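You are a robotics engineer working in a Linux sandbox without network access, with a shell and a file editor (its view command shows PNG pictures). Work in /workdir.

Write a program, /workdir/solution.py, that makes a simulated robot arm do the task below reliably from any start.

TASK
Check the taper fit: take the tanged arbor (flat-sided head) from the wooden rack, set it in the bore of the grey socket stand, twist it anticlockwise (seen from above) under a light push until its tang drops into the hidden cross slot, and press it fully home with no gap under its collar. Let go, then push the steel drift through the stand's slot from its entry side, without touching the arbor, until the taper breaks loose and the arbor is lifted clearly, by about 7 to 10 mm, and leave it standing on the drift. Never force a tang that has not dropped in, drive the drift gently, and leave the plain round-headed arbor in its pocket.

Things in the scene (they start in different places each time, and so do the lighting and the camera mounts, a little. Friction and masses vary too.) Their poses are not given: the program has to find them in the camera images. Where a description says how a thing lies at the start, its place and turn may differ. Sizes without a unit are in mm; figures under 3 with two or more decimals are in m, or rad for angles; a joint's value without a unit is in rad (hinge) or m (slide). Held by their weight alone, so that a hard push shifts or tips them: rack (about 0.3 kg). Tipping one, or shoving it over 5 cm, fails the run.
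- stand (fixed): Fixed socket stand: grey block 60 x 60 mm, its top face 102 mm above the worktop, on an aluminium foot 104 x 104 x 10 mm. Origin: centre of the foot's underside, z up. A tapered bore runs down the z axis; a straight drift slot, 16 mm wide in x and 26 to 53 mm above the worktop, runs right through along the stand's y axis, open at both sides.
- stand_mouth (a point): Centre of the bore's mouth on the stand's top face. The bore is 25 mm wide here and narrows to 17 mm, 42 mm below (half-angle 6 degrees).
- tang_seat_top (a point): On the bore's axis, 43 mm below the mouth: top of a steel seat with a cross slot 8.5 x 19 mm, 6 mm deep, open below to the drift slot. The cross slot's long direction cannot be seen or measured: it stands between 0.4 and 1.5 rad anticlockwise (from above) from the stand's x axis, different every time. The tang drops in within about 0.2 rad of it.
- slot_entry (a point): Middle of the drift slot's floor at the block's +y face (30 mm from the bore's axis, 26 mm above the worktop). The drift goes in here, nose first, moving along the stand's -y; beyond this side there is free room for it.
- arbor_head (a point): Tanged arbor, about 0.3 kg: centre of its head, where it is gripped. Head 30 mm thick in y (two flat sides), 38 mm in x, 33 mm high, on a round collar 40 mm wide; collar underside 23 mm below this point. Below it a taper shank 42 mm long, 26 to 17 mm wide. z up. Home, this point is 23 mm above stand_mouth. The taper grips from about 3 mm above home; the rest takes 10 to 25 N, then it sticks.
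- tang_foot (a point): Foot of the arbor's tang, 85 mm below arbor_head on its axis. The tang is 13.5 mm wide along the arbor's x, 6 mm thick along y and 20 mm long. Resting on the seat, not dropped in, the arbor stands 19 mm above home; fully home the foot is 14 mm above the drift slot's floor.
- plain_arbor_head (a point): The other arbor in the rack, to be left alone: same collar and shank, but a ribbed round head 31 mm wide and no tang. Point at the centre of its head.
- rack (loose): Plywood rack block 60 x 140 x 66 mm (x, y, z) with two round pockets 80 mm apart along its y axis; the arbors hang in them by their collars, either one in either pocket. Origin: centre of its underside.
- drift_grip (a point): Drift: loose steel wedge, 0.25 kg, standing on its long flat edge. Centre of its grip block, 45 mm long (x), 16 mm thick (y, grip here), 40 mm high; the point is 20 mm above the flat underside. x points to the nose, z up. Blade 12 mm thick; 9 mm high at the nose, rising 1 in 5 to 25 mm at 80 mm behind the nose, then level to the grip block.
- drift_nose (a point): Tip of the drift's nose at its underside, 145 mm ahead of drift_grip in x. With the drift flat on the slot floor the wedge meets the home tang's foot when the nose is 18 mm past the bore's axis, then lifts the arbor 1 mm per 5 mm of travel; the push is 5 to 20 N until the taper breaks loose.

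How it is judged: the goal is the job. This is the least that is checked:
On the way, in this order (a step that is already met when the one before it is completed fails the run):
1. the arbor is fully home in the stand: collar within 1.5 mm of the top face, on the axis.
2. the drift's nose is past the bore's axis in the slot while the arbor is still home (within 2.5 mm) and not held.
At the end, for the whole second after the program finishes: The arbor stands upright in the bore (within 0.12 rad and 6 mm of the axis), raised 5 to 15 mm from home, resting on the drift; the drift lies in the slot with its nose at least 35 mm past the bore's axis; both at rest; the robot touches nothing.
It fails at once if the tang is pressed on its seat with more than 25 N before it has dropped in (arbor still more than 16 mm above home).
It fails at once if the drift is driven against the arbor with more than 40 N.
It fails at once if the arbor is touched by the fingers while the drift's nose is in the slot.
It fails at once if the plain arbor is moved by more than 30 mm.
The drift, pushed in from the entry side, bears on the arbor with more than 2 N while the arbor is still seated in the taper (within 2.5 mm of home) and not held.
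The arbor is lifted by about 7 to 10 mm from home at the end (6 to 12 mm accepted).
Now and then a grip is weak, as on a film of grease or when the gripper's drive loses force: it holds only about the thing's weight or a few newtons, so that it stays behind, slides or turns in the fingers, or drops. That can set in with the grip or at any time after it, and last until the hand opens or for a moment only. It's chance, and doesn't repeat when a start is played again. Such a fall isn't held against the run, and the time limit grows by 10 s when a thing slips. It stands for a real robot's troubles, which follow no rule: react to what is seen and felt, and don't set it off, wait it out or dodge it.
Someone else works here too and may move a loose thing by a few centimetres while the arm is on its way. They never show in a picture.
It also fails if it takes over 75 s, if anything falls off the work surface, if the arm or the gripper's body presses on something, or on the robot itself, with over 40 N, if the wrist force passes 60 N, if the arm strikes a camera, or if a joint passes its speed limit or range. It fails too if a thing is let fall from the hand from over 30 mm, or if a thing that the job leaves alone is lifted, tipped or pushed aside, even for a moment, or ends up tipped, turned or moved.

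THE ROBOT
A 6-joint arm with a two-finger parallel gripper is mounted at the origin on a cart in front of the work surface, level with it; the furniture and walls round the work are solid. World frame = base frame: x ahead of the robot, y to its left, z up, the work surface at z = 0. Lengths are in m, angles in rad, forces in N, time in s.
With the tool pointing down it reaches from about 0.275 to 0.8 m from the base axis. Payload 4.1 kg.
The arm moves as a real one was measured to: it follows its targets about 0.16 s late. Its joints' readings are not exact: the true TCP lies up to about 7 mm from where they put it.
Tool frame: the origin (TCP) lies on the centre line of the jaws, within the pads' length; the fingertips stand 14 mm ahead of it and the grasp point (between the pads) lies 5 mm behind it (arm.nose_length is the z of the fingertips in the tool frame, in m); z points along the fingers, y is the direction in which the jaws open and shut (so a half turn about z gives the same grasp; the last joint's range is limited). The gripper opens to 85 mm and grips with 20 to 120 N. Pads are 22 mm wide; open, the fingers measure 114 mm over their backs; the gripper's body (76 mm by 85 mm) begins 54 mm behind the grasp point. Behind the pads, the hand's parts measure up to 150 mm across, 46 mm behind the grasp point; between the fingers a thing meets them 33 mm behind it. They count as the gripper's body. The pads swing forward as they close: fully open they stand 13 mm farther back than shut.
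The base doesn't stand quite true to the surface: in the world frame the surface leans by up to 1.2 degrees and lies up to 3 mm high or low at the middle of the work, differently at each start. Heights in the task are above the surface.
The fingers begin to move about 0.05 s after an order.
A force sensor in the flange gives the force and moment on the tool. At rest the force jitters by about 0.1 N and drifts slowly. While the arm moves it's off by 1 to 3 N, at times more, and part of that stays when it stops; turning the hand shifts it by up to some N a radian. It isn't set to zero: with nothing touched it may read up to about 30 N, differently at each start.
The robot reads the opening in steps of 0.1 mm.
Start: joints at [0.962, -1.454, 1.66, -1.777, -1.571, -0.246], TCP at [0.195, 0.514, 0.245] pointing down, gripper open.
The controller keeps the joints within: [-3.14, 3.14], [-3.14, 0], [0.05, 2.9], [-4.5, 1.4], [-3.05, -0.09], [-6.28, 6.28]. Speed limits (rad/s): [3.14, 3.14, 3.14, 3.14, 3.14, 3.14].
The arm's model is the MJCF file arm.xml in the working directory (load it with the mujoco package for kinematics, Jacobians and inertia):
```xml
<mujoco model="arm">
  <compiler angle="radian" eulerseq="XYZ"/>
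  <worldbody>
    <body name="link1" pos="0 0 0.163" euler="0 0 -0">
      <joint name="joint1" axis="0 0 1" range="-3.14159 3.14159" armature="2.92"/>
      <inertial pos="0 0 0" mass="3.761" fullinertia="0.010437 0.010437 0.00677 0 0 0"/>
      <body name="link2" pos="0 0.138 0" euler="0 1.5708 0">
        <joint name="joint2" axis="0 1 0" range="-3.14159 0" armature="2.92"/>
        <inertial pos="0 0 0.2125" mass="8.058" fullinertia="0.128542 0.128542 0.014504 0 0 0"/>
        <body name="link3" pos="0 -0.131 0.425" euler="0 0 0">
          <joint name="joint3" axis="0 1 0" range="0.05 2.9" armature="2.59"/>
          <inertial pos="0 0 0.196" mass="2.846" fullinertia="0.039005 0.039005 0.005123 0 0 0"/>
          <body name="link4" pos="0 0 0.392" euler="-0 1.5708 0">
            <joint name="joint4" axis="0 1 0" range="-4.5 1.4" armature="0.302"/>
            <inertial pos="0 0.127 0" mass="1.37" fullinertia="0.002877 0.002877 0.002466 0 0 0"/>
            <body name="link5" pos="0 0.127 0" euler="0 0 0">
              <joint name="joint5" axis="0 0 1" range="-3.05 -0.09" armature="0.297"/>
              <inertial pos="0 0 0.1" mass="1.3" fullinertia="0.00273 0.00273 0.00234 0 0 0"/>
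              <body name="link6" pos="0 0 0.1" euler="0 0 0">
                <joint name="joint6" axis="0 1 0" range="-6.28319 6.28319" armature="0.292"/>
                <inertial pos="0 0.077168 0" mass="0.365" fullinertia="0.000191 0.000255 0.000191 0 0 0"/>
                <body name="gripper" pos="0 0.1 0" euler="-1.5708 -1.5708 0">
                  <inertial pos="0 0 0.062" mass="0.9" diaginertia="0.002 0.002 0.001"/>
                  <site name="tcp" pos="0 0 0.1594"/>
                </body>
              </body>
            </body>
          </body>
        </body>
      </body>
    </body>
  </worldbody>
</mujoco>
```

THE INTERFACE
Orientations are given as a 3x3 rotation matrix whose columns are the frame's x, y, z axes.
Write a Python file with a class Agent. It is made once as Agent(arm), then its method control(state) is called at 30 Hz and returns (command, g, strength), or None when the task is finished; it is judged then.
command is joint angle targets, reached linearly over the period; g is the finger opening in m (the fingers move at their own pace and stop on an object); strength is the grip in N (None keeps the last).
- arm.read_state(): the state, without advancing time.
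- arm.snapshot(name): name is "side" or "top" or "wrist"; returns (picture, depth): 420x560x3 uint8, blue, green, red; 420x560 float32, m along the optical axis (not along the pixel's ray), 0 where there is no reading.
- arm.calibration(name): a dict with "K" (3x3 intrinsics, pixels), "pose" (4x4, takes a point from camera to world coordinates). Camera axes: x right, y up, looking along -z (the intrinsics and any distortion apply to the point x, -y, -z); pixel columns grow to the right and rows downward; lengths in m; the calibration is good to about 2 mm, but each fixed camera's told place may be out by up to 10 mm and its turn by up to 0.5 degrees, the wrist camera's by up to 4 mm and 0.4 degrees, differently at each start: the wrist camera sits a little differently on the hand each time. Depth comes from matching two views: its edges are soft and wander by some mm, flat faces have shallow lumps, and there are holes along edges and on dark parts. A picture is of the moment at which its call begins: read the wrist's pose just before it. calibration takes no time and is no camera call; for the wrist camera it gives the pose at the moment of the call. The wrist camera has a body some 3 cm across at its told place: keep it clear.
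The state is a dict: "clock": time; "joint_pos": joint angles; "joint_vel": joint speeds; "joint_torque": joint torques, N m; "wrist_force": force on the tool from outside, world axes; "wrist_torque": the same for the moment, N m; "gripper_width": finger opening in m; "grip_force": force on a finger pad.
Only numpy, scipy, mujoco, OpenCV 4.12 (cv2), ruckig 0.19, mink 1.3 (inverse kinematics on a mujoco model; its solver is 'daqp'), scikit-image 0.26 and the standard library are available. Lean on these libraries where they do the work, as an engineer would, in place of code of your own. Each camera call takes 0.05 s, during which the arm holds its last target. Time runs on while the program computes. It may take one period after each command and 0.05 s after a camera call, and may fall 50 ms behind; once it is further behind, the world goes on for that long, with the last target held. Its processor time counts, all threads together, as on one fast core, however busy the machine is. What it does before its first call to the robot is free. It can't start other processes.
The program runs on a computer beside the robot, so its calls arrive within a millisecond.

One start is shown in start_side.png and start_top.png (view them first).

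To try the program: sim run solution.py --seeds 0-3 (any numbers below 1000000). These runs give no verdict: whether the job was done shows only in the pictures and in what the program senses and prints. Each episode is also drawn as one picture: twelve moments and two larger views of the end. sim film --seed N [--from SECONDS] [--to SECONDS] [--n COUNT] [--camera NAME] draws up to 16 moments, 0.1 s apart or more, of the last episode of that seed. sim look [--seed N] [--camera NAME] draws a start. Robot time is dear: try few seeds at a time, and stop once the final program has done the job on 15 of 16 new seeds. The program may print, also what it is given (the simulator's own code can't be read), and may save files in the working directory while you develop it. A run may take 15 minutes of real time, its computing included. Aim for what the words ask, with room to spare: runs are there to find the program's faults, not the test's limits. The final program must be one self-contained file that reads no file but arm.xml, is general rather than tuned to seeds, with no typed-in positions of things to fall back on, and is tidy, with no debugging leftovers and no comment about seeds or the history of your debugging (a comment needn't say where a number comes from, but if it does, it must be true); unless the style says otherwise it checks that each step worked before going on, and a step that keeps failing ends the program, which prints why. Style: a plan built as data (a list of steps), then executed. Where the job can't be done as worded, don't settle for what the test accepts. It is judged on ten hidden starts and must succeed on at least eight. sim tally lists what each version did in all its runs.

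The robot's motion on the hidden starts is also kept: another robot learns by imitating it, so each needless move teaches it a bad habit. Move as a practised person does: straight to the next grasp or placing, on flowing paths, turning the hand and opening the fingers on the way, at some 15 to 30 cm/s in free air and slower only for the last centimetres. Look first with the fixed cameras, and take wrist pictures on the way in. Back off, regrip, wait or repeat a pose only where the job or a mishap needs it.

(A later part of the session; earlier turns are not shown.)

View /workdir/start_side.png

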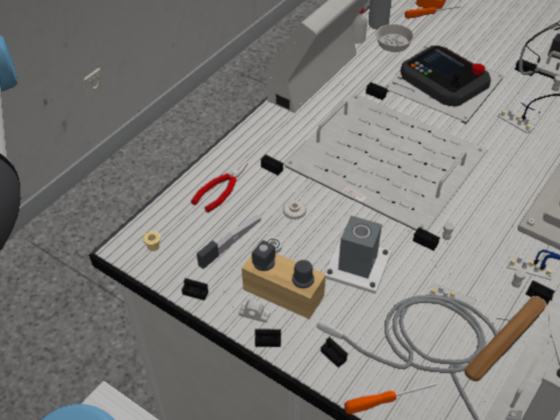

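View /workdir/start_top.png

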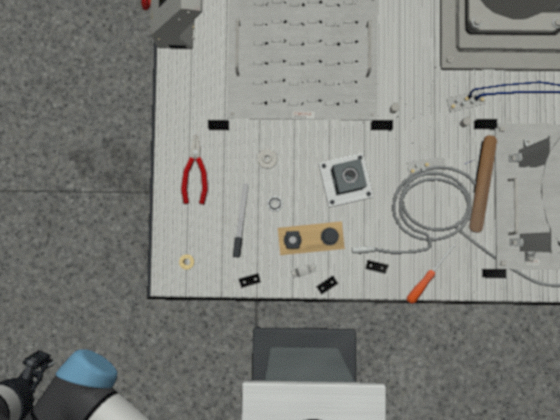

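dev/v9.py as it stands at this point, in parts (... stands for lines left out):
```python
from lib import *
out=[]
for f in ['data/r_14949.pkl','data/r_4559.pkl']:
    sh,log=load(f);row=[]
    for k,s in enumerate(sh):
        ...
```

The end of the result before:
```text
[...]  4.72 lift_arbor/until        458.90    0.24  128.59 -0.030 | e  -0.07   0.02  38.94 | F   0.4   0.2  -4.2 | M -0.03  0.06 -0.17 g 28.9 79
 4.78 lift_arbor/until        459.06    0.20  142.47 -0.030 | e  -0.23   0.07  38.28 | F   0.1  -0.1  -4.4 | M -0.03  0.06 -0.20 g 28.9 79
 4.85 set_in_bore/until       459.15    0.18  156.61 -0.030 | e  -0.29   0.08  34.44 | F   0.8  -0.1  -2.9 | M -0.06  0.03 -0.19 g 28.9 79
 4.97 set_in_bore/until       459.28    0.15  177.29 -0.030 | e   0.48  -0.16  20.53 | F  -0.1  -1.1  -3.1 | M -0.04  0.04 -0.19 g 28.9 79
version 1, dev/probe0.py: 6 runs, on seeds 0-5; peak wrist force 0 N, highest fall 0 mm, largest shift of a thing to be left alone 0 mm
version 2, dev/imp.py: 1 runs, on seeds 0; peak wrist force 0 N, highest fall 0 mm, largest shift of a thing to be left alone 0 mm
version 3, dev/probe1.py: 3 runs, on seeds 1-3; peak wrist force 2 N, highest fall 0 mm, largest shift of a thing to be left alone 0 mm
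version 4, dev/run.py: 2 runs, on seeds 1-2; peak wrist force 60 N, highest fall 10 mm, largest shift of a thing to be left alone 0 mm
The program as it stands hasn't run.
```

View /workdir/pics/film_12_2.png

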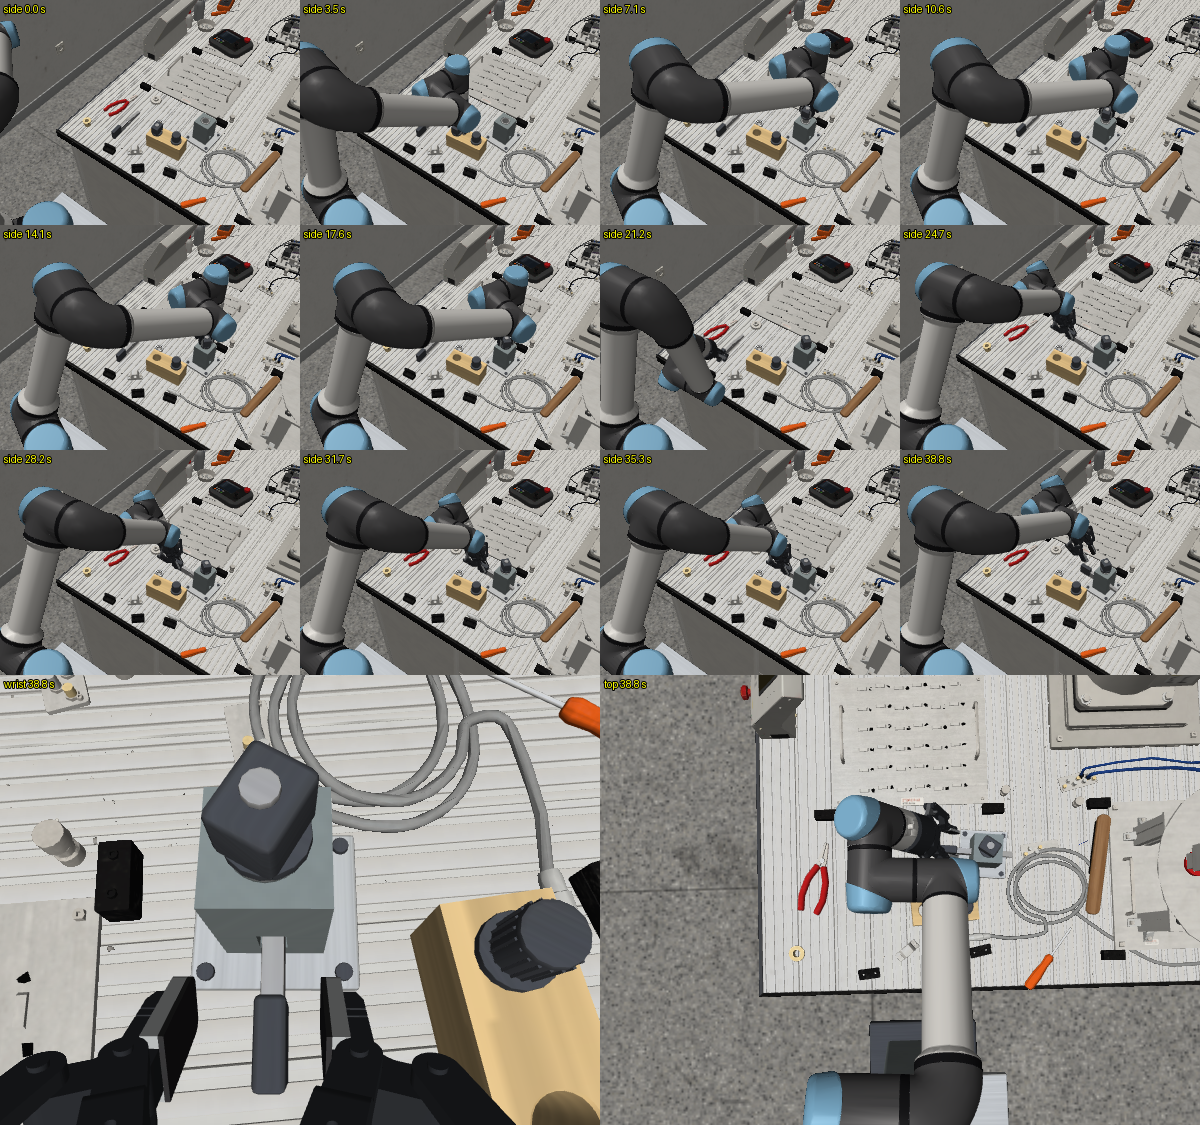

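```bash
cd /workdir; python - <<'E'
s=open('solution.py').read()

# ---- shapes
a=s.index('STUD = bright_disc');b=s.index('# ------------------------------------------------------------------------------------ vision')
s=s[:a]+'''STUD = bright_disc(7.35, 20.5, 24)
FLATS = np.vstack([line((-19, 14.3 * s, 16), (19, 14.3 * s, 16), 8, (0, s, 0), 0, 0.2) for s in (-1, 1)])
TANG = np.vstack([line((6.75, -3, -85), (6.75, 3, -85), 5, (0, 0, -1), 1, 0.25)]
                 + [line((6.75, 3 * s, -85), (6.75, 3 * s, -72), 4, (0, s, 0), 1) for s in (-1, 1)])
ARBOR = Shape(
    solid=np.vstack([dots((-15, 15), (-11, 0, 11), (17,)), dots((-3, 3), (-3, 3), (20.5,))]),
    air=np.vstack([dots((-22, 22), (-10, 10), (14,)), dots((-14, 0, 14), (-18, 18), (14,))]),
    dark=dots((-9, 9), (-8, 8), (17,)),
    light=dots((-2, 2), (-2, 2), (20.5,)),
    edges=np.vstack([STUD, FLATS]),
    faces=facing(np.vstack([dots((-3, 0, 3), (-3, 0, 3), (20.5,)),
                            dots((-14, -12, 12, 14), (-9, -3, 3, 9), (17,))])))
ARBOR_TOP = ARBOR._replace(edges=STUD)
ARBOR_WITH_TANG = ARBOR._replace(edges=np.vstack([STUD, TANG]))


def blade_top(xs, ys=(0,)):
    return np.array([(x, y, min(25, 9 + (145 - x) / WEDGE)) for x in xs for y in ys]) * MM


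def drift_shape(eye=(0, 0, 1), shown=np.inf):
    """The drift seen from the point `eye` in its frame, up to `shown` ahead of its grip."""
    edges = [line((145, -6, 9), (145, 6, 9), 6, (1, 0, 0), 0, 0.2)]
    for s in (-1, 1):
        side_shows = s * eye[1] > 9 * MM
        edges += [line((65, 6 * s, 25), (145, 6 * s, 9), 16, (0, -s, 0), side_shows, 0.04),
                  line((30, 6 * s, 25), (65, 6 * s, 25), 8, (0, -s, 0), side_shows),
                  line((22.1 * s, -8, 39), (22.1 * s, 8, 39), 6, (s, 0, 0), 1, 0.3)]
    shape = Shape(
        edges=np.vstack(edges),
        faces=np.vstack([facing(blade_top(range(72, 140, 6)), (1, 0, WEDGE)),
                         facing(blade_top(range(36, 62, 5))),
                         facing(dots(range(-14, 15, 7), (0,), (40,)))]),
        solid=np.vstack([dots((-17, -8, 0, 8, 17), (-3, 3), (40,)),
                         blade_top(range(35, 140, 17), (-2.5, 2.5))]),
        air=np.vstack([dots((-12, 12), (-17, 17), (28,)), dots((-31,), (0,), (28,)),
                       dots((32,), (0,), (36,)), dots((45, 75, 105), (-15, 15), (12,))]),
        dark=dots((-15, 18), (-3, 3), (40,)),
        light=np.vstack([dots((0,), (-24, 24), (0,)), blade_top((31, 50))]))
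    return Shape(*(part[part[:, 0] < max(shown, 55 * MM)] for part in shape))


# Ways a thing can slide and turn between flat pads, in its own frame.
ARBOR_SLIPS = grid(x=span(9 * MM, 7), z=np.arange(-27, 10, 3) * MM, pitch=span(0.3, 13))
DRIFT_SLIPS = (pose(z=27 * MM) @ grid(x=np.arange(-30, 13, 3) * MM, z=np.arange(-15, 7, 3) * MM,
                                      pitch=np.arange(-0.25, 0.45, 0.025)) @ pose(z=-27 * MM))


'''+s[b:]
s=s.replace('''    def cloud(self, frame, step):''','''    def eye(self, T):
        return (inv(T) @ self.camera)[:3, 3]

    def contrast(self, T, light, dark):
        """How much brighter the first points look than the second (log of the ratio)."""
        light, dark = (self.probe(self.shade, T[None], p)[0].mean() for p in (light, dark))
        return light - dark

    def cloud(self, frame, step):''')

a=s.index('# --------------------------------------------------------------------------------------- job')
s=s[:a]+'''# --------------------------------------------------------------------------------------- job

# Expected errors of a pose along and about its own axes.
UPRIGHT = [3 * MM, 3 * MM, 3 * MM, 0.001, 0.001, 0.1]
LEANING = [3 * MM, 3 * MM, 3 * MM, 0.05, 0.05, 0.1]
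FIRM_IN_HAND = [1 * MM, 0.5 * MM, 1 * MM, 0.001, 0.002, 0.002]
SLID_IN_HAND = [4 * MM, 0.5 * MM, 4 * MM, 0.001, 0.05, 0.002]

# The drift and the hand on it as upright cylinders: distance ahead of the grip, radius, underside.
DRIFT_AND_HAND = np.array([(140, 10, 0), (105, 10, 0), (70, 10, 0), (35, 10, 0),
                           (0, 30, 0), (-35, 48, 42), (-55, 68, 70)]) * MM


class Agent:
    def __init__(self, arm):
        self.arm = arm
        self.hand = Hand(mujoco.MjModel.from_xml_path("arm.xml"))
        self.forces = deque(maxlen=8)
        self.mount = None
        self.stand_measured = False
        self.nose_goal = NOSE_AT_TANG + WEDGE * LIFT
        self.job = self.execute(PLAN)
        for _ in range(2):  # grow the heap now: fresh memory is slow once the clock runs
            np.ones(30_000_000, np.uint8)

    def control(self, state):
        self.state = state
        self.forces.append(np.array(state["wrist_force"]))
        self.hand.sense(state["joint_pos"])
        return self.hand.command() if next(self.job, "over") is None else None

    def execute(self, plan):
        names, failures, index = [step.name for step in plan], Counter(), 0
        while index < len(plan):
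            step = plan[index]
            try:
                yield from step.action(self)
                index += 1
            except Mishap as mishap:
                failures[step.name] += 1
                if mishap.resume is None or failures[step.name] >= step.tries:
                    print(f"Giving up at '{step.name}': {mishap}.")
                    return
                print(f"{self.state['clock']:.1f} s, '{step.name}': {mishap}; back to '{mishap.resume}'.")
                index = names.index(mishap.resume)

    # ---- places

    def on_axis(self, height, turn=0.0):
        return self.stand @ pose(z=height, yaw=turn)

    def in_slot(self, past_axis, above_floor=0.0):
        return self.stand @ pose(y=NOSE - past_axis, z=SLOT_FLOOR + above_floor, yaw=-np.pi / 2)

    def in_stand(self, T):
        return coords(inv(self.stand) @ T, near_yaw=TWIST_TO / 2)

    def nose(self, drift):
        """The nose's offset from the slot's middle, way past the axis and height above the floor."""
        x, y, z = self.in_stand(drift @ pose(x=NOSE))[:3]
        return Nose(x, -y, z - SLOT_FLOOR)

    def is_in_bore(self, arbor):
        x, y, z = self.in_stand(arbor)[:3]
        return np.hypot(x, y) < 12 * MM and z < HEAD_ON_SEAT + 20 * MM

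    def is_in_slot(self, drift):
        nose = self.nose(drift)
        return abs(nose.aside) < 8 * MM and nose.past > -28 * MM

    def carrying_height(self, goal):
        """How high the drift must be carried to the pose `goal` to clear the rack and the clutter."""
        hand = self.hand
        ends = hand.now, hand.on_bench(goal)
        ahead, radius, underside = DRIFT_AND_HAND.T
        path = inv(self.rack) @ hand.bench @ poses(np.linspace(*ends, 20))
        p = carry(path, np.outer(ahead, (1, 0, 0)))[..., :2]
        to_rack = np.linalg.norm(np.maximum(abs(p) - (30 * MM, 70 * MM), 0), axis=-1)
        to_plain = np.linalg.norm(p - (0, self.plain_pocket), axis=-1) - 20 * MM
        height = 40 * MM
        for gap, top in ((to_rack - radius, 66 * MM), (to_plain - radius, 110 * MM)):
            tight = gap.min(0) < np.minimum(10 * MM, gap[[0, -1]].min(0) - 2 * MM)
            height = max([height, *(top + 10 * MM - underside[tight])])
        return height

    # ---- feeling

    def tare(self):
        self.zero = np.mean(self.forces, 0)

    def force(self, samples=1):
        """The force on the tool since the last tare, along the bench's axes."""
        return (np.mean(list(self.forces)[-samples:], 0) - self.zero) @ self.hand.bench[:3, :3]

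    def grip_falters(self):
        return self.state["grip_force"] < 0.7 * self.hand.strength

    # ---- seeing

    def look(self, name="wrist"):
        self.hand.sense(self.arm.read_state()["joint_pos"])
        told, tool = self.arm.calibration(name), self.hand.tool
        camera = tool @ self.mount if name == "wrist" and self.mount is not None else told["pose"]
        return View(*self.arm.snapshot(name), told["K"], camera, tool)

    def see_stand(self, view):
        """Update the stand's pose and level the bench frame by it. True if it was seen."""
        T, hand = self.stand, self.hand
        freedom = [2 * MM] * 3 + [0.002] * 3
        if not self.stand_measured:
            freedom = [4 * MM] * 3 + [0.01, 0.01, 0.05]
            T, _ = view.find(STAND, hand.bench, STAND_TOP, hand.on_bench(T)[3] + span(0.7, 11), 8 * MM, T)
            if T is None:
                return False
            T, _ = view.match(STAND, T @ grid(span(12 * MM, 13), span(12 * MM, 13), yaw=span(0.15, 11)), 4 * MM)
        T, quality = view.refine(stand_shape(view.eye(T)), T, freedom, (9, 5, 3, 2))
        if quality < 0.5:
            return False
        if not self.stand_measured:
            # The top camera's error in placing the stand is also its error in placing the drift.
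            self.drift = pose(*(T - self.stand)[:3, 3]) @ self.drift
        self.stand, self.stand_measured = T, True
        c = hand.on_bench(T)
        hand.rebase(bench=T @ inv(pose(c[0], c[1], 0, c[3])))
        return True

    def see_arbor_in_bore(self, view):
        """The pose of the arbor standing in the bore with the jaws open, or None."""
        self.see_stand(view)
        candidates = self.stand @ grid(span(4 * MM, 3), span(4 * MM, 3), HEAD_HOME + np.arange(0, 22, 3) * MM,
                                       TWIST_TO / 2 + span(np.pi / 2, 21))
        T, score = view.match(ARBOR, candidates, 4 * MM)
        T, quality = view.refine(ARBOR, T, UPRIGHT)
        c = self.in_stand(T)
        return self.on_axis(c[2], c[3]) if score > 0.6 and quality > 0.45 else None

    def see_arbor(self, view):
        """The pose of the tanged arbor where it was left, or None."""
        hand = self.hand
        if self.is_in_bore(self.arbor):
            return self.see_arbor_in_bore(view)
        hand.rebase(bench=view.worktop(hand.bench, 1 * MM))
        T, score = view.find(ARBOR, hand.bench, HEAD_IN_RACK + 18 * MM, np.arange(12) * np.pi / 12,
                             4 * MM, self.arbor, 0.07, HEAD_IN_RACK)
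        if score < 0.7:
            return None
        T, quality = view.refine(ARBOR, T, UPRIGHT)
        if quality < 0.45:
            return None
        self.rack = pose(*(T - self.arbor)[:3, 3]) @ self.rack
        return T @ pose(yaw=np.pi * round(coords(inv(T) @ self.arbor)[3] / np.pi))

    def drift_in_view(self, view, T):
        hidden = self.nose(T).past + 55 * MM if self.is_in_slot(T) else -np.inf
        return drift_shape(view.eye(T), NOSE - hidden)

    def see_drift(self, view):
        """The pose of the drift standing on the worktop or lying in the slot, or None."""
        hand, T = self.hand, self.drift
        if self.is_in_slot(T):
            self.see_stand(view)
            rocked = grid(x=span(15 * MM, 11), y=span(4 * MM, 5), pitch=np.arange(-0.26, 0.03, 0.02))
            lip = NOSE - self.nose(T).past - 30 * MM
            T, score = view.match(self.drift_in_view(view, T),
                                  self.in_slot(NOSE - 30 * MM - lip) @ pose(x=lip) @ rocked @ pose(x=-lip), 4 * MM)
        else:
            hand.rebase(bench=view.worktop(hand.bench, 1 * MM))
            T, score = view.find(drift_shape(), hand.bench, 40 * MM, hand.on_bench(T)[3] + span(0.7, 25),
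                                 4 * MM, T, 0.09)
        if score < 0.6:
            return None
        return view.refine(self.drift_in_view(view, T), T, [3 * MM] * 3 + [0.001, 0.02, 0.05])[0]

    def see_held(self, view, shape, slips, freedom):
        """Update the grasp from the picture. Returns False if the thing is not in the jaws."""
        hand = self.hand
        T = view.tool @ inv(hand.grasp)
        moved, best = view.match(shape, T @ slips, 3 * MM)
        if best < 0.55 or self.state["gripper_width"] < 8 * MM:
            return False
        if best > view.match(shape, T[None], 3 * MM)[1] + 0.06:
            T, freedom = moved, SLID_IN_HAND
        T, _ = view.refine(shape, T, freedom, (6, 3, 2))
        hand.rebase(grasp=inv(T) @ view.tool)
        return True

    def keep_arbor(self, view, shape=ARBOR_TOP):
        """Check the hold on the arbor; if it is lost, open the jaws to take it again."""
        hand = self.hand
        if self.see_held(view, shape, ARBOR_SLIPS, FIRM_IN_HAND) and hand.grasp[2, 3] < 20 * MM:
            return
        hand.halt()
        if np.hypot(*self.in_stand(hand.held)[:2]) < 0.03:
            self.arbor = self.on_axis(HEAD_ON_SEAT, TWIST_FROM)
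        yield from self.let_go(58 * MM)
        raise Mishap("the arbor slipped out of the jaws", "grip the arbor")

    def keep_drift(self, view):
        """Check the hold on the drift; if it has slipped far, put it down to take it again."""
        hand = self.hand
        before = hand.held
        if not self.see_held(view, self.drift_in_view(view, before), DRIFT_SLIPS, SLID_IN_HAND):
            hand.halt()
            self.drift = before
            yield from self.let_go(36 * MM)
            raise Mishap("the drift fell out of the jaws", "grip the drift")
        slip = coords(hand.grasp @ inv(DRIFT_GRASP))
        if np.linalg.norm((hand.grasp - DRIFT_GRASP)[:3, 3]) > 8 * MM or abs(slip[4]) > 0.1:
            yield from self.put_drift_down()
            raise Mishap("the drift slipped in the jaws", "grip the drift")

    # ---- moving

    def until(self, done, timeout=8.0, limit=None):
        """Keep moving until done(); stop on meeting more than `limit` N. True if done."""
        end = self.state["clock"] + timeout
        while not done():
            if limit and np.linalg.norm(self.force()) > limit:
                self.hand.halt()
                yield
                return False
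            if self.state["clock"] > end:
                return False
            yield
        return True

    def approach(self, name, see, hover, first_look):
        """Fly to `hover` above the thing self.<name>, correcting the course by wrist pictures."""
        hand, last_look = self.hand, 8 * MM
        for gate in [first_look] + [last_look] * 4:
            thing = getattr(self, name)
            if abs((inv(thing) @ hand.held)[1, 3]) > last_look:
                yield from self.until(lambda: hand.actual[2] > hand.on_bench(thing)[2] + hover - 5 * MM)
            hand.travel(thing)
            yield from self.until(lambda: hand.off_level() < gate)
            seen = see(self.look())
            if seen is not None:
                setattr(self, name, seen)
                hand.rise_to(hand.on_bench(seen)[2] + hover, 0.11)
                if gate == last_look and np.linalg.norm((seen - thing)[:2, 3]) < 6 * MM:
                    return True
            yield
        return False

    def take(self, thing, thickness, strength):
        """Descend on the thing and close the jaws. True if they hold something that thick."""
        hand = self.hand
        self.tare()
        hand.travel(thing)
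        hand.rise_to(hand.on_bench(thing)[2], 0.12)
        if not (yield from self.until(lambda: hand.off_height() + hand.off_level() < 3 * MM, 3, 12)):
            return False
        hand.opening, hand.strength = 0.0, strength
        widths = deque(maxlen=3)

        def closed():
            widths.append(self.state["gripper_width"])
            return len(widths) == 3 and np.ptp(widths) < 0.3 * MM and widths[-1] < thickness + 3 * MM

        yield from self.until(closed, 1.0)
        return abs(widths[-1] - thickness) < 3 * MM

    def let_go(self, opening):
        self.hand.opening = opening
        yield from self.until(lambda: self.state["gripper_width"] > opening - 8 * MM, 1.0)

    def push_lightly(self):
        """One period of keeping the arbor pressed down with a few newtons."""
        felt = self.force(2)[2]
        speed = np.interp(felt, (1.5, 3, 7, 20), (5 * MM, 0.8 * MM, 0, -4 * MM))
        self.hand.nudge(np.array([0, 0, -speed * DT, 0, 0, 0]))

    def put_drift_down(self):
        """Leave the drift in the slot if it is in it, and flat on the worktop otherwise."""
        hand = self.hand
        if self.is_in_slot(hand.held):
            hand.halt()
            self.drift = hand.held
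        else:
            # Held gently, a drift that hangs nose down swings flat as it meets the worktop.
            sunk = max(0.0, (hand.grasp - DRIFT_GRASP)[2, 3])
            hand.rebase(grasp=DRIFT_GRASP)
            hand.travel(hand.bench @ poses(hand.now * (1, 1, 1, 1, 0, 0)))
            if self.nose(hand.held).past > -60 * MM or hand.off_level() > 15 * MM:
                hand.travel(self.in_slot(-75 * MM), 0.15)
            yield from self.until(lambda: hand.off_level() < 3 * MM)
            self.tare()
            hand.strength = 20
            for height, speed in ((sunk + 6 * MM, 0.06), (0.0, 0.015)):
                hand.rise_to(height, speed)
                if not (yield from self.until(lambda: hand.off_height() < 1 * MM, 3, 10)):
                    break
            self.drift = hand.bench @ poses(hand.actual * (1, 1, 0, 1, 0, 0))
        yield from self.let_go(36 * MM)

    # ---- steps

    def survey(self):
        """Calibrate the wrist camera on the pads, and find the things from above."""
        hand = self.hand
        hand.start(self.state["joint_pos"])
        self.mount = None
        self.mount, quality = self.look().camera_from_pads(self.state["gripper_width"])
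        if quality < 0.5:
            raise Mishap("the wrist camera cannot make out the pads", "survey")
        view = self.look("top")
        bench = view.worktop(np.eye(4), 3 * MM)
        for name, shape, top, yaws in (("stand", STAND, STAND_TOP, np.arange(12) * np.pi / 24),
                                       ("rack", RACK, 66 * MM, np.arange(12) * np.pi / 12),
                                       ("drift", drift_shape(), 33 * MM, np.arange(48) * np.pi / 24)):
            T, score = view.find(shape, bench, top, yaws, 9 * MM)
            if score < 0.5:
                raise Mishap(f"the top camera does not show the {name}", "survey")
            setattr(self, name, T)
        shift = span(18 * MM, 19)
        stand, _ = view.match(STAND, self.stand @ grid(shift, shift, yaw=span(np.pi / 4, 25)), 9 * MM)
        self.face_the_drift(stand @ grid(yaw=np.arange(4) * np.pi / 2))
        pocket = max((-40 * MM, 40 * MM), key=lambda y: view.contrast(
            self.rack @ pose(y=y, z=HEAD_IN_RACK), ARBOR.light, ARBOR.dark))
        self.plain_pocket = -pocket
        half_turns = round(self.in_stand(self.rack)[3] / np.pi)
        self.arbor = self.rack @ pose(y=pocket, z=HEAD_IN_RACK, yaw=np.pi * half_turns)
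        hand.rebase(bench=bench)
        yield

    def face_the_drift(self, candidates):
        """Of poses of the stand that look alike, take the one whose entry side faces the drift."""
        self.stand = max(candidates, key=lambda T: (inv(T) @ self.drift @ pose(x=NOSE))[1, 3])

    def grip_arbor(self):
        hand = self.hand
        hand.rebase(grasp=ARBOR_GRASP)
        hand.opening = 58 * MM
        head = hand.on_bench(self.arbor)[2]
        hand.rise_to(np.clip(hand.now[2], head + 40 * MM, head + 0.11), 0.06)
        if not (yield from self.approach("arbor", self.see_arbor, 40 * MM, 0.09)):
            raise Mishap("the tanged arbor is neither in the rack nor in the bore")
        if not (yield from self.take(self.arbor, 30 * MM, 100)):
            yield from self.let_go(58 * MM)
            raise Mishap("the jaws missed the arbor's head", "grip the arbor")

    def carry_arbor(self):
        hand = self.hand
        if self.is_in_bore(hand.held):
            return
        above = STAND_TOP + TANG_REACH + 14 * MM
        hand.rise_to(above)
        for height, shape in ((HEAD_IN_RACK + 25 * MM, ARBOR_TOP), (above - 42 * MM, None)):
            yield from self.until(lambda: hand.actual[2] > height)
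            if shape:
                yield from self.keep_arbor(self.look(), shape)
                hand.rise_to(above)
                yield
        gates = deque([0.07, 6 * MM, 3 * MM, 3 * MM])
        while gates:
            goal, gate = self.on_axis(above, TWIST_FROM), gates.popleft()
            hand.travel(goal)
            yield from self.until(lambda: hand.off_level() < gate)
            view = self.look()
            yield from self.keep_arbor(view, ARBOR_WITH_TANG if gate > 0.01 else ARBOR_TOP)
            hand.rise_to(above)
            yield
            if self.see_stand(view) and gate < 0.01:
                # The drift slot shows as a light patch; it must not be in the face along x.
                if view.contrast(self.stand, dots((30,), (-4, 4), (32, 44)), dots((30,), (-20, 20), (32, 44))) > 0.15:
                    self.face_the_drift(self.stand @ grid(yaw=(-np.pi / 2, np.pi / 2)))
                elif np.linalg.norm(self.in_stand(hand.held)[:2]) < 8 * MM:
                    return
        raise Mishap("the wrist camera cannot line the arbor up with the bore")

    def set_on_seat(self):
        hand = self.hand
        turn = TWIST_FROM if hand.actual[2] > HEAD_ON_SEAT + 5 * MM else self.in_stand(hand.held)[3]
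        hand.travel(self.on_axis(0, turn))
        if hand.actual[2] > HEAD_ON_SEAT + 5 * MM:
            self.tare()
            for above, speed in ((18 * MM, 0.08), (3 * MM, 0.035)):
                hand.rise_to(HEAD_ON_SEAT + max(above - 12 * MM, 1.5 * MM), speed)
                clear = yield from self.until(
                    lambda: hand.actual[2] < HEAD_ON_SEAT + above or self.grip_falters(), 3, 8)
                if not clear or self.grip_falters():
                    hand.halt()
                    yield
                view = self.look()
                self.see_stand(view)
                yield from self.keep_arbor(view)
                hand.travel(self.on_axis(0, turn))
                if not clear and hand.actual[2] > HEAD_ON_SEAT + 3 * MM:
                    yield from self.withdraw_arbor()
                    raise Mishap("the arbor caught on its way into the bore", "carry it to the stand")
            self.tare()
        else:
            yield from self.keep_arbor(self.look())
            hand.travel(self.on_axis(0, turn), 0.02, 0.2)
        hand.rise_to(hand.now[2], 0.035)
        while self.force(2)[2] < 4 and hand.actual[2] > HEAD_ON_SEAT - 3 * MM:
            self.push_lightly()
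            yield

    def withdraw_arbor(self):
        hand = self.hand
        hand.rise_to(HEAD_ON_SEAT + 50 * MM, 0.1)
        yield from self.until(lambda: hand.off_height() < 5 * MM)

    def twist(self):
        """Turn under a light push until the arbor sinks, and the camera agrees that it has."""
        hand = self.hand
        seat, looked_at = hand.held, self.in_stand(hand.held)[3]
        deadline = self.state["clock"] + 8
        while self.state["clock"] < deadline:
            turn = self.in_stand(hand.held)[3]
            sunk = hand.on_bench(seat)[2] - hand.actual[2]
            low = hand.actual[2] < HEAD_ON_SEAT - 2.5 * MM
            if low or turn > looked_at + 0.45:
                view, looked_at, before = self.look(), turn, hand.grasp[2, 3]
                self.see_stand(view)
                yield from self.keep_arbor(view)
                if low and hand.actual[2] < HEAD_ON_SEAT - 2 * MM:
                    return
                if abs(hand.grasp[2, 3] - before) > 0.7 * MM:
                    seat = hand.held
            elif turn > TWIST_TO - 0.02 and sunk < 0.7 * MM:
                break
            dropping = sunk > 0.7 * MM and self.force(2)[2] < 3
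            hand.travel(self.on_axis(0, turn + 0.08 if dropping else TWIST_TO), 0.02, 0.5)
            if dropping:
                hand.stop_turning()
            self.push_lightly()
            yield
        yield from self.withdraw_arbor()
        raise Mishap("the tang did not drop into the cross slot", "carry it to the stand")

    def press_home(self):
        hand = self.hand
        hand.travel(self.on_axis(0, self.in_stand(hand.held)[3]), 0.02, 0.5)
        hand.stop_turning()
        self.zero[:2] = np.mean(self.forces, 0)[:2]
        hand.rise_to(min(hand.now[2], HEAD_HOME + 3 * MM), 0.025)
        yield from self.until(lambda: hand.off_height() < 1.5 * MM, 2, 10)
        if hand.actual[2] > HEAD_HOME + 8 * MM:
            raise Mishap("the tang binds in the cross slot", "twist until the tang drops")

        def pressed():
            felt = self.force(2)
            sideways = np.clip(felt[:2] - np.clip(felt[:2], -3, 3), -15, 15) * 0.12 * MM
            hand.nudge(np.r_[sideways, (felt[2] - 38) * 0.2 * MM, 0, 0, 0] * DT)
            return felt[2] > 33 or hand.actual[2] < HEAD_HOME - 25 * MM

        yield from self.until(pressed, 5)

    def release_arbor(self):
        """Let go, and check on the way up that the collar is down on the stand."""
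        hand = self.hand
        hand.halt()
        yield from self.let_go(50 * MM)
        hand.rise_to(HEAD_HOME + 65 * MM)
        yield from self.until(lambda: hand.actual[2] > HEAD_HOME + 28 * MM)
        seen = self.see_arbor_in_bore(self.look())
        if seen is None:
            raise Mishap("the arbor does not show in the bore", "let go of the arbor")
        self.arbor = seen
        gap = self.in_stand(seen)[2] - HEAD_HOME
        print(f"Gap under the collar: {gap / MM:.1f} mm.")
        if gap > 1.0 * MM:
            raise Mishap("the arbor is not home", "grip the arbor")

    def grip_drift(self):
        hand = self.hand
        hand.rebase(grasp=DRIFT_GRASP)
        hand.opening = 36 * MM
        if hand.now[2] > 0.13:
            hand.travel(self.drift)
            yield from self.until(lambda: hand.off_level() < 0.16)
            hand.rise_to(0.12, 0.1)
        else:
            hand.rise_to(max(hand.now[2], hand.on_bench(self.drift)[2] + 42 * MM), 0.1)
        if not (yield from self.approach("drift", self.see_drift, 42 * MM, 0.06)):
            raise Mishap("the drift is not standing where it can be gripped")
        if not (yield from self.take(self.drift, 16 * MM, 120)):
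            yield from self.let_go(36 * MM)
            raise Mishap("the jaws missed the drift's grip block", "grip the drift")

    def carry_drift(self):
        hand = self.hand
        if self.is_in_slot(hand.held):
            return
        height = self.carrying_height(self.in_slot(-65 * MM))
        hand.rise_to(height, 0.15)
        yield from self.until(lambda: hand.actual[2] > height - 28 * MM)
        yield from self.keep_drift(self.look())
        hand.rise_to(height, 0.15)
        hand.travel(self.in_slot(-65 * MM))
        yield
        yield from self.until(lambda: hand.off_level() < (0.05 if height < 50 * MM else 0.005))
        yield from self.keep_drift(self.look())
        for _ in range(4):
            entry = self.in_slot(-38 * MM, 3.5 * MM)
            hand.travel(entry, 0.15)
            hand.rise_to(hand.on_bench(entry)[2], 0.1)
            yield
            yield from self.until(lambda: hand.off_level() + hand.off_height() < 3 * MM, 3)
            view = self.look()
            seen = self.see_stand(view)
            yield from self.keep_drift(view)
            nose = self.nose(hand.bench @ poses(hand.goal))
            if seen and abs(nose.aside) < 1 * MM and abs(nose.height - 3.5 * MM) < 2 * MM:
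                return
        raise Mishap("the wrist camera cannot line the drift up with the slot")

    def drive_drift(self):
        """Slide the drift in: slowly at the slot's mouth and against the tang, briskly between."""
        hand = self.hand
        self.tare()
        #          nose past the axis, speed, height above the floor, force limit, look after it
        stages = [(-27 * MM, 0.02, 3.5 * MM, 8, False),
                  (-3 * MM, 0.045, 0, 12, True),
                  (8 * MM, 0.045, 0, 12, False),
                  (29 * MM, 0.011, 0, 28, True),
                  (45 * MM, 0.025, 0, 28, True),
                  (self.nose_goal, 0.025, 0, 28, True)]
        for past, speed, height, limit, check in stages:
            if self.nose(hand.held).past > past and past != self.nose_goal:
                continue
            goal = self.in_slot(self.nose_goal, height)
            hand.travel(goal, speed, 0.1)
            hand.rise_to(hand.on_bench(goal)[2], 0.012)
            if past == self.nose_goal:
                reached = lambda: hand.off_level() < 1.5 * MM
            else:
                reached = lambda: self.nose(hand.bench @ poses(hand.now)).past > past
            yield
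            if not (yield from self.until(reached, 4, limit)):
                yield from self.ease_drift_back()
                raise Mishap("the drift met more resistance than it should", "carry it to the slot")
            if check:
                view = self.look()
                self.see_stand(view)
                yield from self.keep_drift(view)
        if abs(self.nose(hand.held).past - self.nose_goal) > 4 * MM:
            raise Mishap("the drift stopped short", "drive the drift")

    def ease_drift_back(self):
        hand = self.hand
        past = self.nose(hand.held).past
        hand.travel(hand.held @ pose(x=-12 * MM if past < -15 * MM else -5 * MM), 0.04)
        yield from self.until(lambda: hand.off_level() < 1.5 * MM, 2)
        view = self.look()
        self.see_stand(view)
        yield from self.keep_drift(view)

    def release_drift(self):
        """Let go, and check on the way up how far the arbor has been lifted."""
        hand = self.hand
        self.drift = self.in_slot(self.nose(hand.held).past)
        yield from self.let_go(36 * MM)
        hand.rise_to(0.11)
        yield from self.until(lambda: hand.off_height() < 5 * MM)
        seen = self.see_arbor_in_bore(self.look())
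        if seen is None:
            raise Mishap("the arbor does not show in the bore", "let go of the drift")
        lift = self.in_stand(seen)[2] - HEAD_HOME
        print(f"The arbor stands {lift / MM:.1f} mm above home.")
        if not 7 * MM < lift < 10 * MM:
            self.nose_goal += np.clip(WEDGE * (LIFT - lift), -10 * MM, 10 * MM)
            raise Mishap("the arbor is not lifted by 7 to 10 mm", "grip the drift")


Nose = namedtuple("Nose", "aside past height")
Step = namedtuple("Step", "name action tries")

PLAN = [
    Step("survey", Agent.survey, 3),
    Step("grip the arbor", Agent.grip_arbor, 3),
    Step("carry it to the stand", Agent.carry_arbor, 4),
    Step("set it on the seat", Agent.set_on_seat, 3),
    Step("twist until the tang drops", Agent.twist, 3),
    Step("press it home", Agent.press_home, 3),
    Step("let go of the arbor", Agent.release_arbor, 3),
    Step("grip the drift", Agent.grip_drift, 3),
    Step("carry it to the slot", Agent.carry_drift, 4),
    Step("drive the drift", Agent.drive_drift, 4),
    Step("let go of the drift", Agent.release_drift, 3),
]
'''
s=s.replace('''    actual = property(lambda self: self.on_bench(self.tool @ inv(self.grasp)))''','''    held = property(lambda self: self.tool @ inv(self.grasp))
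    actual = property(lambda self: self.on_bench(self.held))''').replace("c = coords(self.tool @ inv(self.grasp))","c = coords(self.held)")
s=s.replace('''    def travel(self, c, speed=0.28, turn=1.5):
        """Head for the place and turn of the coordinates c; their height is ignored."""
''','''    def travel(self, T, speed=0.28, turn=1.5):
        """Head for the place and turn of the pose T; its height is ignored."""
        c = self.on_bench(T)
''').replace("np.asarray(c)[self.LEVEL]","c[self.LEVEL]")
s=s.replace('''    def halt(self):
        c = self.actual''','''    def stop_turning(self):
        goal, speed = self.level.goal, self.level.input.max_velocity
        goal[2] = self.level.now[2]
        self.level.halt(self.level.now)
        self.level.aim(goal, speed)

    def halt(self):
        c = self.actual''')
open('solution.py','w').write(s)
E
cat > dev/v9.py <<'E'
from lib import *
import time
class St(dict):pass
a=S.Agent(None);a.hand.start(np.array([0.962, -1.454, 1.66, -1.777, -1.571, -0.246]));a.state={'gripper_width':.02}
for f in ['data/r_14949.pkl','data/r_4559.pkl']:
    sh,log=load(f);row=[]
    for k,s in enumerate(sh):
        v=s['v'];H=v.tool@inv(s['grasp']);a.stand=s['stand'];a.drift=s['drift'];a.arbor=s['arbor'];a.rack=np.eye(4);a.hand.bench=s['bench'];a.hand.grasp=s['grasp'];a.stand_measured=k>6;t=time.process_time()
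        if k in(2,3): T=a.see_arbor(v);print(k,'see arbor',coords(T)*1e3)
        if k in(12,13): T=a.see_drift(v);print(k,'see drift',coords(T)*1e3)
        if k in(6,7,8,9,16,17,18): print(k,a.see_stand(v),coords(a.stand)*1e3, v.contrast(a.stand, S.dots((30,), (-4, 4), (32, 44)), S.dots((30,), (-20, 20), (32, 44))))
        if k in(4,5,6,7,8,9,10):
            print(k,'score',v.match(S.ARBOR,H[None],.003)[1],v.match(S.ARBOR,H@S.ARBOR_SLIPS,.003)[1],end=' ')
            for shp in (S.ARBOR_TOP,S.ARBOR_WITH_TANG):
                T,q=v.refine(shp,H,S.SLID_IN_HAND);print(coords(inv(H)@T)*1e3,round(q,2),end=' ')
            print()
        if k in(11,19): T=a.see_arbor_in_bore(v);print(k,'in bore',None if T is None else a.in_stand(T)*1e3)
        if 14<=k<=18:
            shp=a.drift_in_view(v,H);print(k,'score',v.match(shp,H[None],.003)[1],v.match(shp,H@S.DRIFT_SLIPS,.003)[1],a.see_held(v,shp,S.DRIFT_SLIPS,S.SLID_IN_HAND),coords(s['grasp']@inv(a.hand.grasp))*1e3,np.array(a.nose(v.tool@inv(a.hand.grasp)))*1e3)
        if k==19 and '45' in f: a.drift=a.in_slot(.055);print('drift in slot',np.array(a.nose(a.see_drift(v)))*1e3)
        print('      cpu %.3f'%(time.process_time()-t))
E
python dev/v9.py | paste -sd'\n' | awk '/cpu/{printf " [%s]\n",$2;next}{printf "%s ; ",$0}'
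```

```text
 [0.000]
 [0.000]
2 see arbor [459.9   0.5  90.1 -20.9  21.6  -4. ] ;  [0.029]
3 see arbor [460.8   0.5  90.1 -28.   22.2  -3.1] ;  [0.022]
4 score 0.7974695 0.80028695 [  0.9  -0.2  -0.4  -0.  -20.7  -0. ] 0.83 [  1.1  -0.1  -0.4   0.1 -29.5   0.3] 0.57  ;  [0.014]
5 score 0.75521433 0.8198902 [  0.8  -0.2  -0.4  -0.  -18.1  -0. ] 0.75 [  0.9  -0.3  -0.4  -0.  -23.3  -0.1] 0.59  ;  [0.013]
6 True [630.9 -67.3  -1.2 210.6  24.5  -1.4] -0.0034480095 ; 6 score 0.78541327 0.80096656 [  0.8  -0.2  -0.5  -0.  -19.1  -0. ] 0.75 [ 0.2 -0.3 -0.4 -0.   7.3 -0.2] 0.62  ;  [0.042]
7 True [631.2 -66.9  -0.7 211.4  24.9   0.1] -0.017484188 ; 7 score 0.79130197 0.81047994 [  0.9  -0.2  -0.6  -0.  -24.3  -0. ] 0.75 [ 0.2 -0.3 -0.5 -0.   6.3 -0.2] 0.59  ;  [0.023]
8 True [631.6 -66.8  -0.8 214.8  25.   -0.6] -0.02776432 ; 8 score 0.7429709 0.7979768 [  0.8  -0.2  -0.5  -0.  -15.7  -0. ] 0.75 [-0.6 -0.1 -0.4  0.  33.4  0.1] 0.43  ;  [0.025]
9 True [631.8 -67.1  -0.9 214.3  24.9  -2.3] -0.011113167 ; 9 score 0.755975 0.81494087 [  1.   -0.2  -0.5  -0.  -23.   -0. ] 0.79 [  1.   -0.2  -0.5  -0.  -23.   -0. ] 0.51  ;  [0.025]
10 score 0.75844234 0.81538427 [  0.8  -0.2  -0.4  -0.  -16.9  -0. ] 0.71 [  0.8  -0.2  -0.4  -0.  -16.9  -0. ] 0.46  ;  [0.014]
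11 in bore [  0.   -0.  125.5 552.4   0.    0. ] ;  [0.023]
12 see drift [465.1 195.6   1.7  -5.6  24.6   2.8] ;  [0.025]
13 see drift [465.3 196.9   1.6  -4.8  23.2   4.7] ;  [0.026]
14 score 0.8706211 0.90656173 True [ 0.7  0.  -0.  -1.   2.2  0. ] [  34.5 -258.7  -25.6] ;  [0.019]
15 score 0.88307345 0.90995365 True [ 0.8 -0.2 -0.2  1.   2.1  0.1] [  34.1 -258.6   -9.8] ;  [0.019]
16 True [631.5 -66.9  -0.5 211.   24.   -1.8] 0.0 ; 16 score 0.5980906 0.87518716 True [-1.5 -0.1 -0.9 -0.6 73.  -0. ] [  0.2 -44.   -7.6] ;  [0.028]
17 True [631.3 -67.3  -0.5 199.4  22.3   0.2] -1.9756218 ; 17 score 0.62171465 0.86536855 True [-1.6 -0.1 -0.8 -0.9 72.4 -0.1] [ -0.2 -29.4  -6.2] ;  [0.028]
18 True [631.7 -67.8  -0.6 208.1  15.8   5.5] -0.9829564 ; 18 score 0.6228109 0.87180716 True [ 2.  -0.3 -0.8 -3.3 82.7 -0.4] [  0.4 -26.2 -18. ] ;  [0.028]
19 in bore None ;  [0.019]
 [0.000]
 [0.000]
2 see arbor [507.8   2.   86.9  30.8   0.9  10.4] ;  [0.016]
3 see arbor [508.1   2.7  86.9   4.9   1.5  10.4] ;  [0.018]
4 score 0.834981 0.8761775 [  0.9  -0.1  -0.   -0.  -18.5  -0. ] 0.83 [  0.9  -0.1  -0.   -0.  -17.7  -0. ] 0.54  ;  [0.014]
5 score 0.8200201 0.86281615 [  0.9  -0.1  -0.   -0.  -17.3  -0. ] 0.88 [  1.1  -0.1  -0.   -0.1 -23.9  -0.3] 0.73  ;  [0.011]
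6 False [ 640.9 -121.9    8.   -98.2   -5.7   16.2] 0.0031542778 ; 6 score 0.81590027 0.8670872 [  0.9  -0.1  -0.1  -0.  -17.2  -0. ] 0.83 [ 0.4 -0.2 -0.1 -0.1  6.5 -0.6] 0.73  ;  [0.032]
7 True [ 628.9 -128.1   -2.8 -108.5    8.9   11.9] 0.0051255226 ; 7 score 0.83167744 0.8809903 [  0.9  -0.1  -0.1  -0.  -14.7  -0. ] 0.92 [  1.2  -0.1  -0.1   0.  -32.5   0. ] 0.65  ;  [0.015]
8 True [ 629.7 -128.    -2.8 -101.7    5.6   10.4] -0.032635212 ; 8 score 0.8507832 0.8642764 [  0.9  -0.1  -0.1  -0.  -17.9  -0. ] 0.88 [-0.5 -0.  -0.1 -0.  35.2  0. ] 0.54  ;  [0.016]
9 True [ 630.1 -128.5   -2.8 -101.2    4.4    6.1] 0.0098052025 ; 9 score 0.80593836 0.90364325 [  1.   -0.1  -0.1  -0.  -20.3  -0. ] 0.88 [  1.   -0.1  -0.1  -0.  -20.3  -0. ] 0.57  ;  [0.017]
10 score 0.8409228 0.88272804 [  1.   -0.1   0.   -0.  -18.6  -0. ] 0.96 [  1.   -0.1   0.   -0.  -18.6  -0. ] 0.62  ;  [0.009]
11 in bore [ -0.   -0.  125.3 889.8   0.    0. ] ;  [0.017]
12 see drift [469.4 148.7  -0.  -14.6   5.2  16. ] ;  [0.019]
13 see drift [469.4 148.7  -0.4 -18.    0.8  16.6] ;  [0.019]
14 score 0.8828449 0.8926333 True [ 1.1 -0.1  0.3 -1.1  0.  -0. ] [ -42.3 -271.2  -24.8] ;  [0.016]
15 score 0.88223827 0.89179707 True [ 1.1  0.1  0.4  0.1 -0.2  0. ] [ -42.6 -271.3   -8.8] ;  [0.013]
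16 True [ 629.8 -128.5   -2.1 -102.6    3.3    5.3] -1.0585266 ; 16 score 0.8829899 0.88945097 True [ 1.2 -0.1  0.3 -1.2 -0.  -0. ] [  0.2 -40.5   3.8] ;  [0.018]
17 True [ 629.9 -128.6   -2.  -110.2   -1.6    7.7] 1.0589612 ; 17 score 0.8822225 0.8822225 True [ 1.  -0.1  0.3 -1.   6.5 -0. ] [-0.7  0.1  4. ] ;  [0.019]
18 True [ 630.8 -128.5   -2.  -103.    -8.8   16.4] -0.10554218 ; 18 score 0.85623235 0.85683364 True [ 0.8 -0.2  0.4 -0.2 11.7  0. ] [-1.1 60.9  0.1] ;  [0.019]
19 in bore [   0.     0.   132.6 1061.9    0.     0. ] ; drift in slot [-0.2 60.6 -0.6] ;  [0.033]
```

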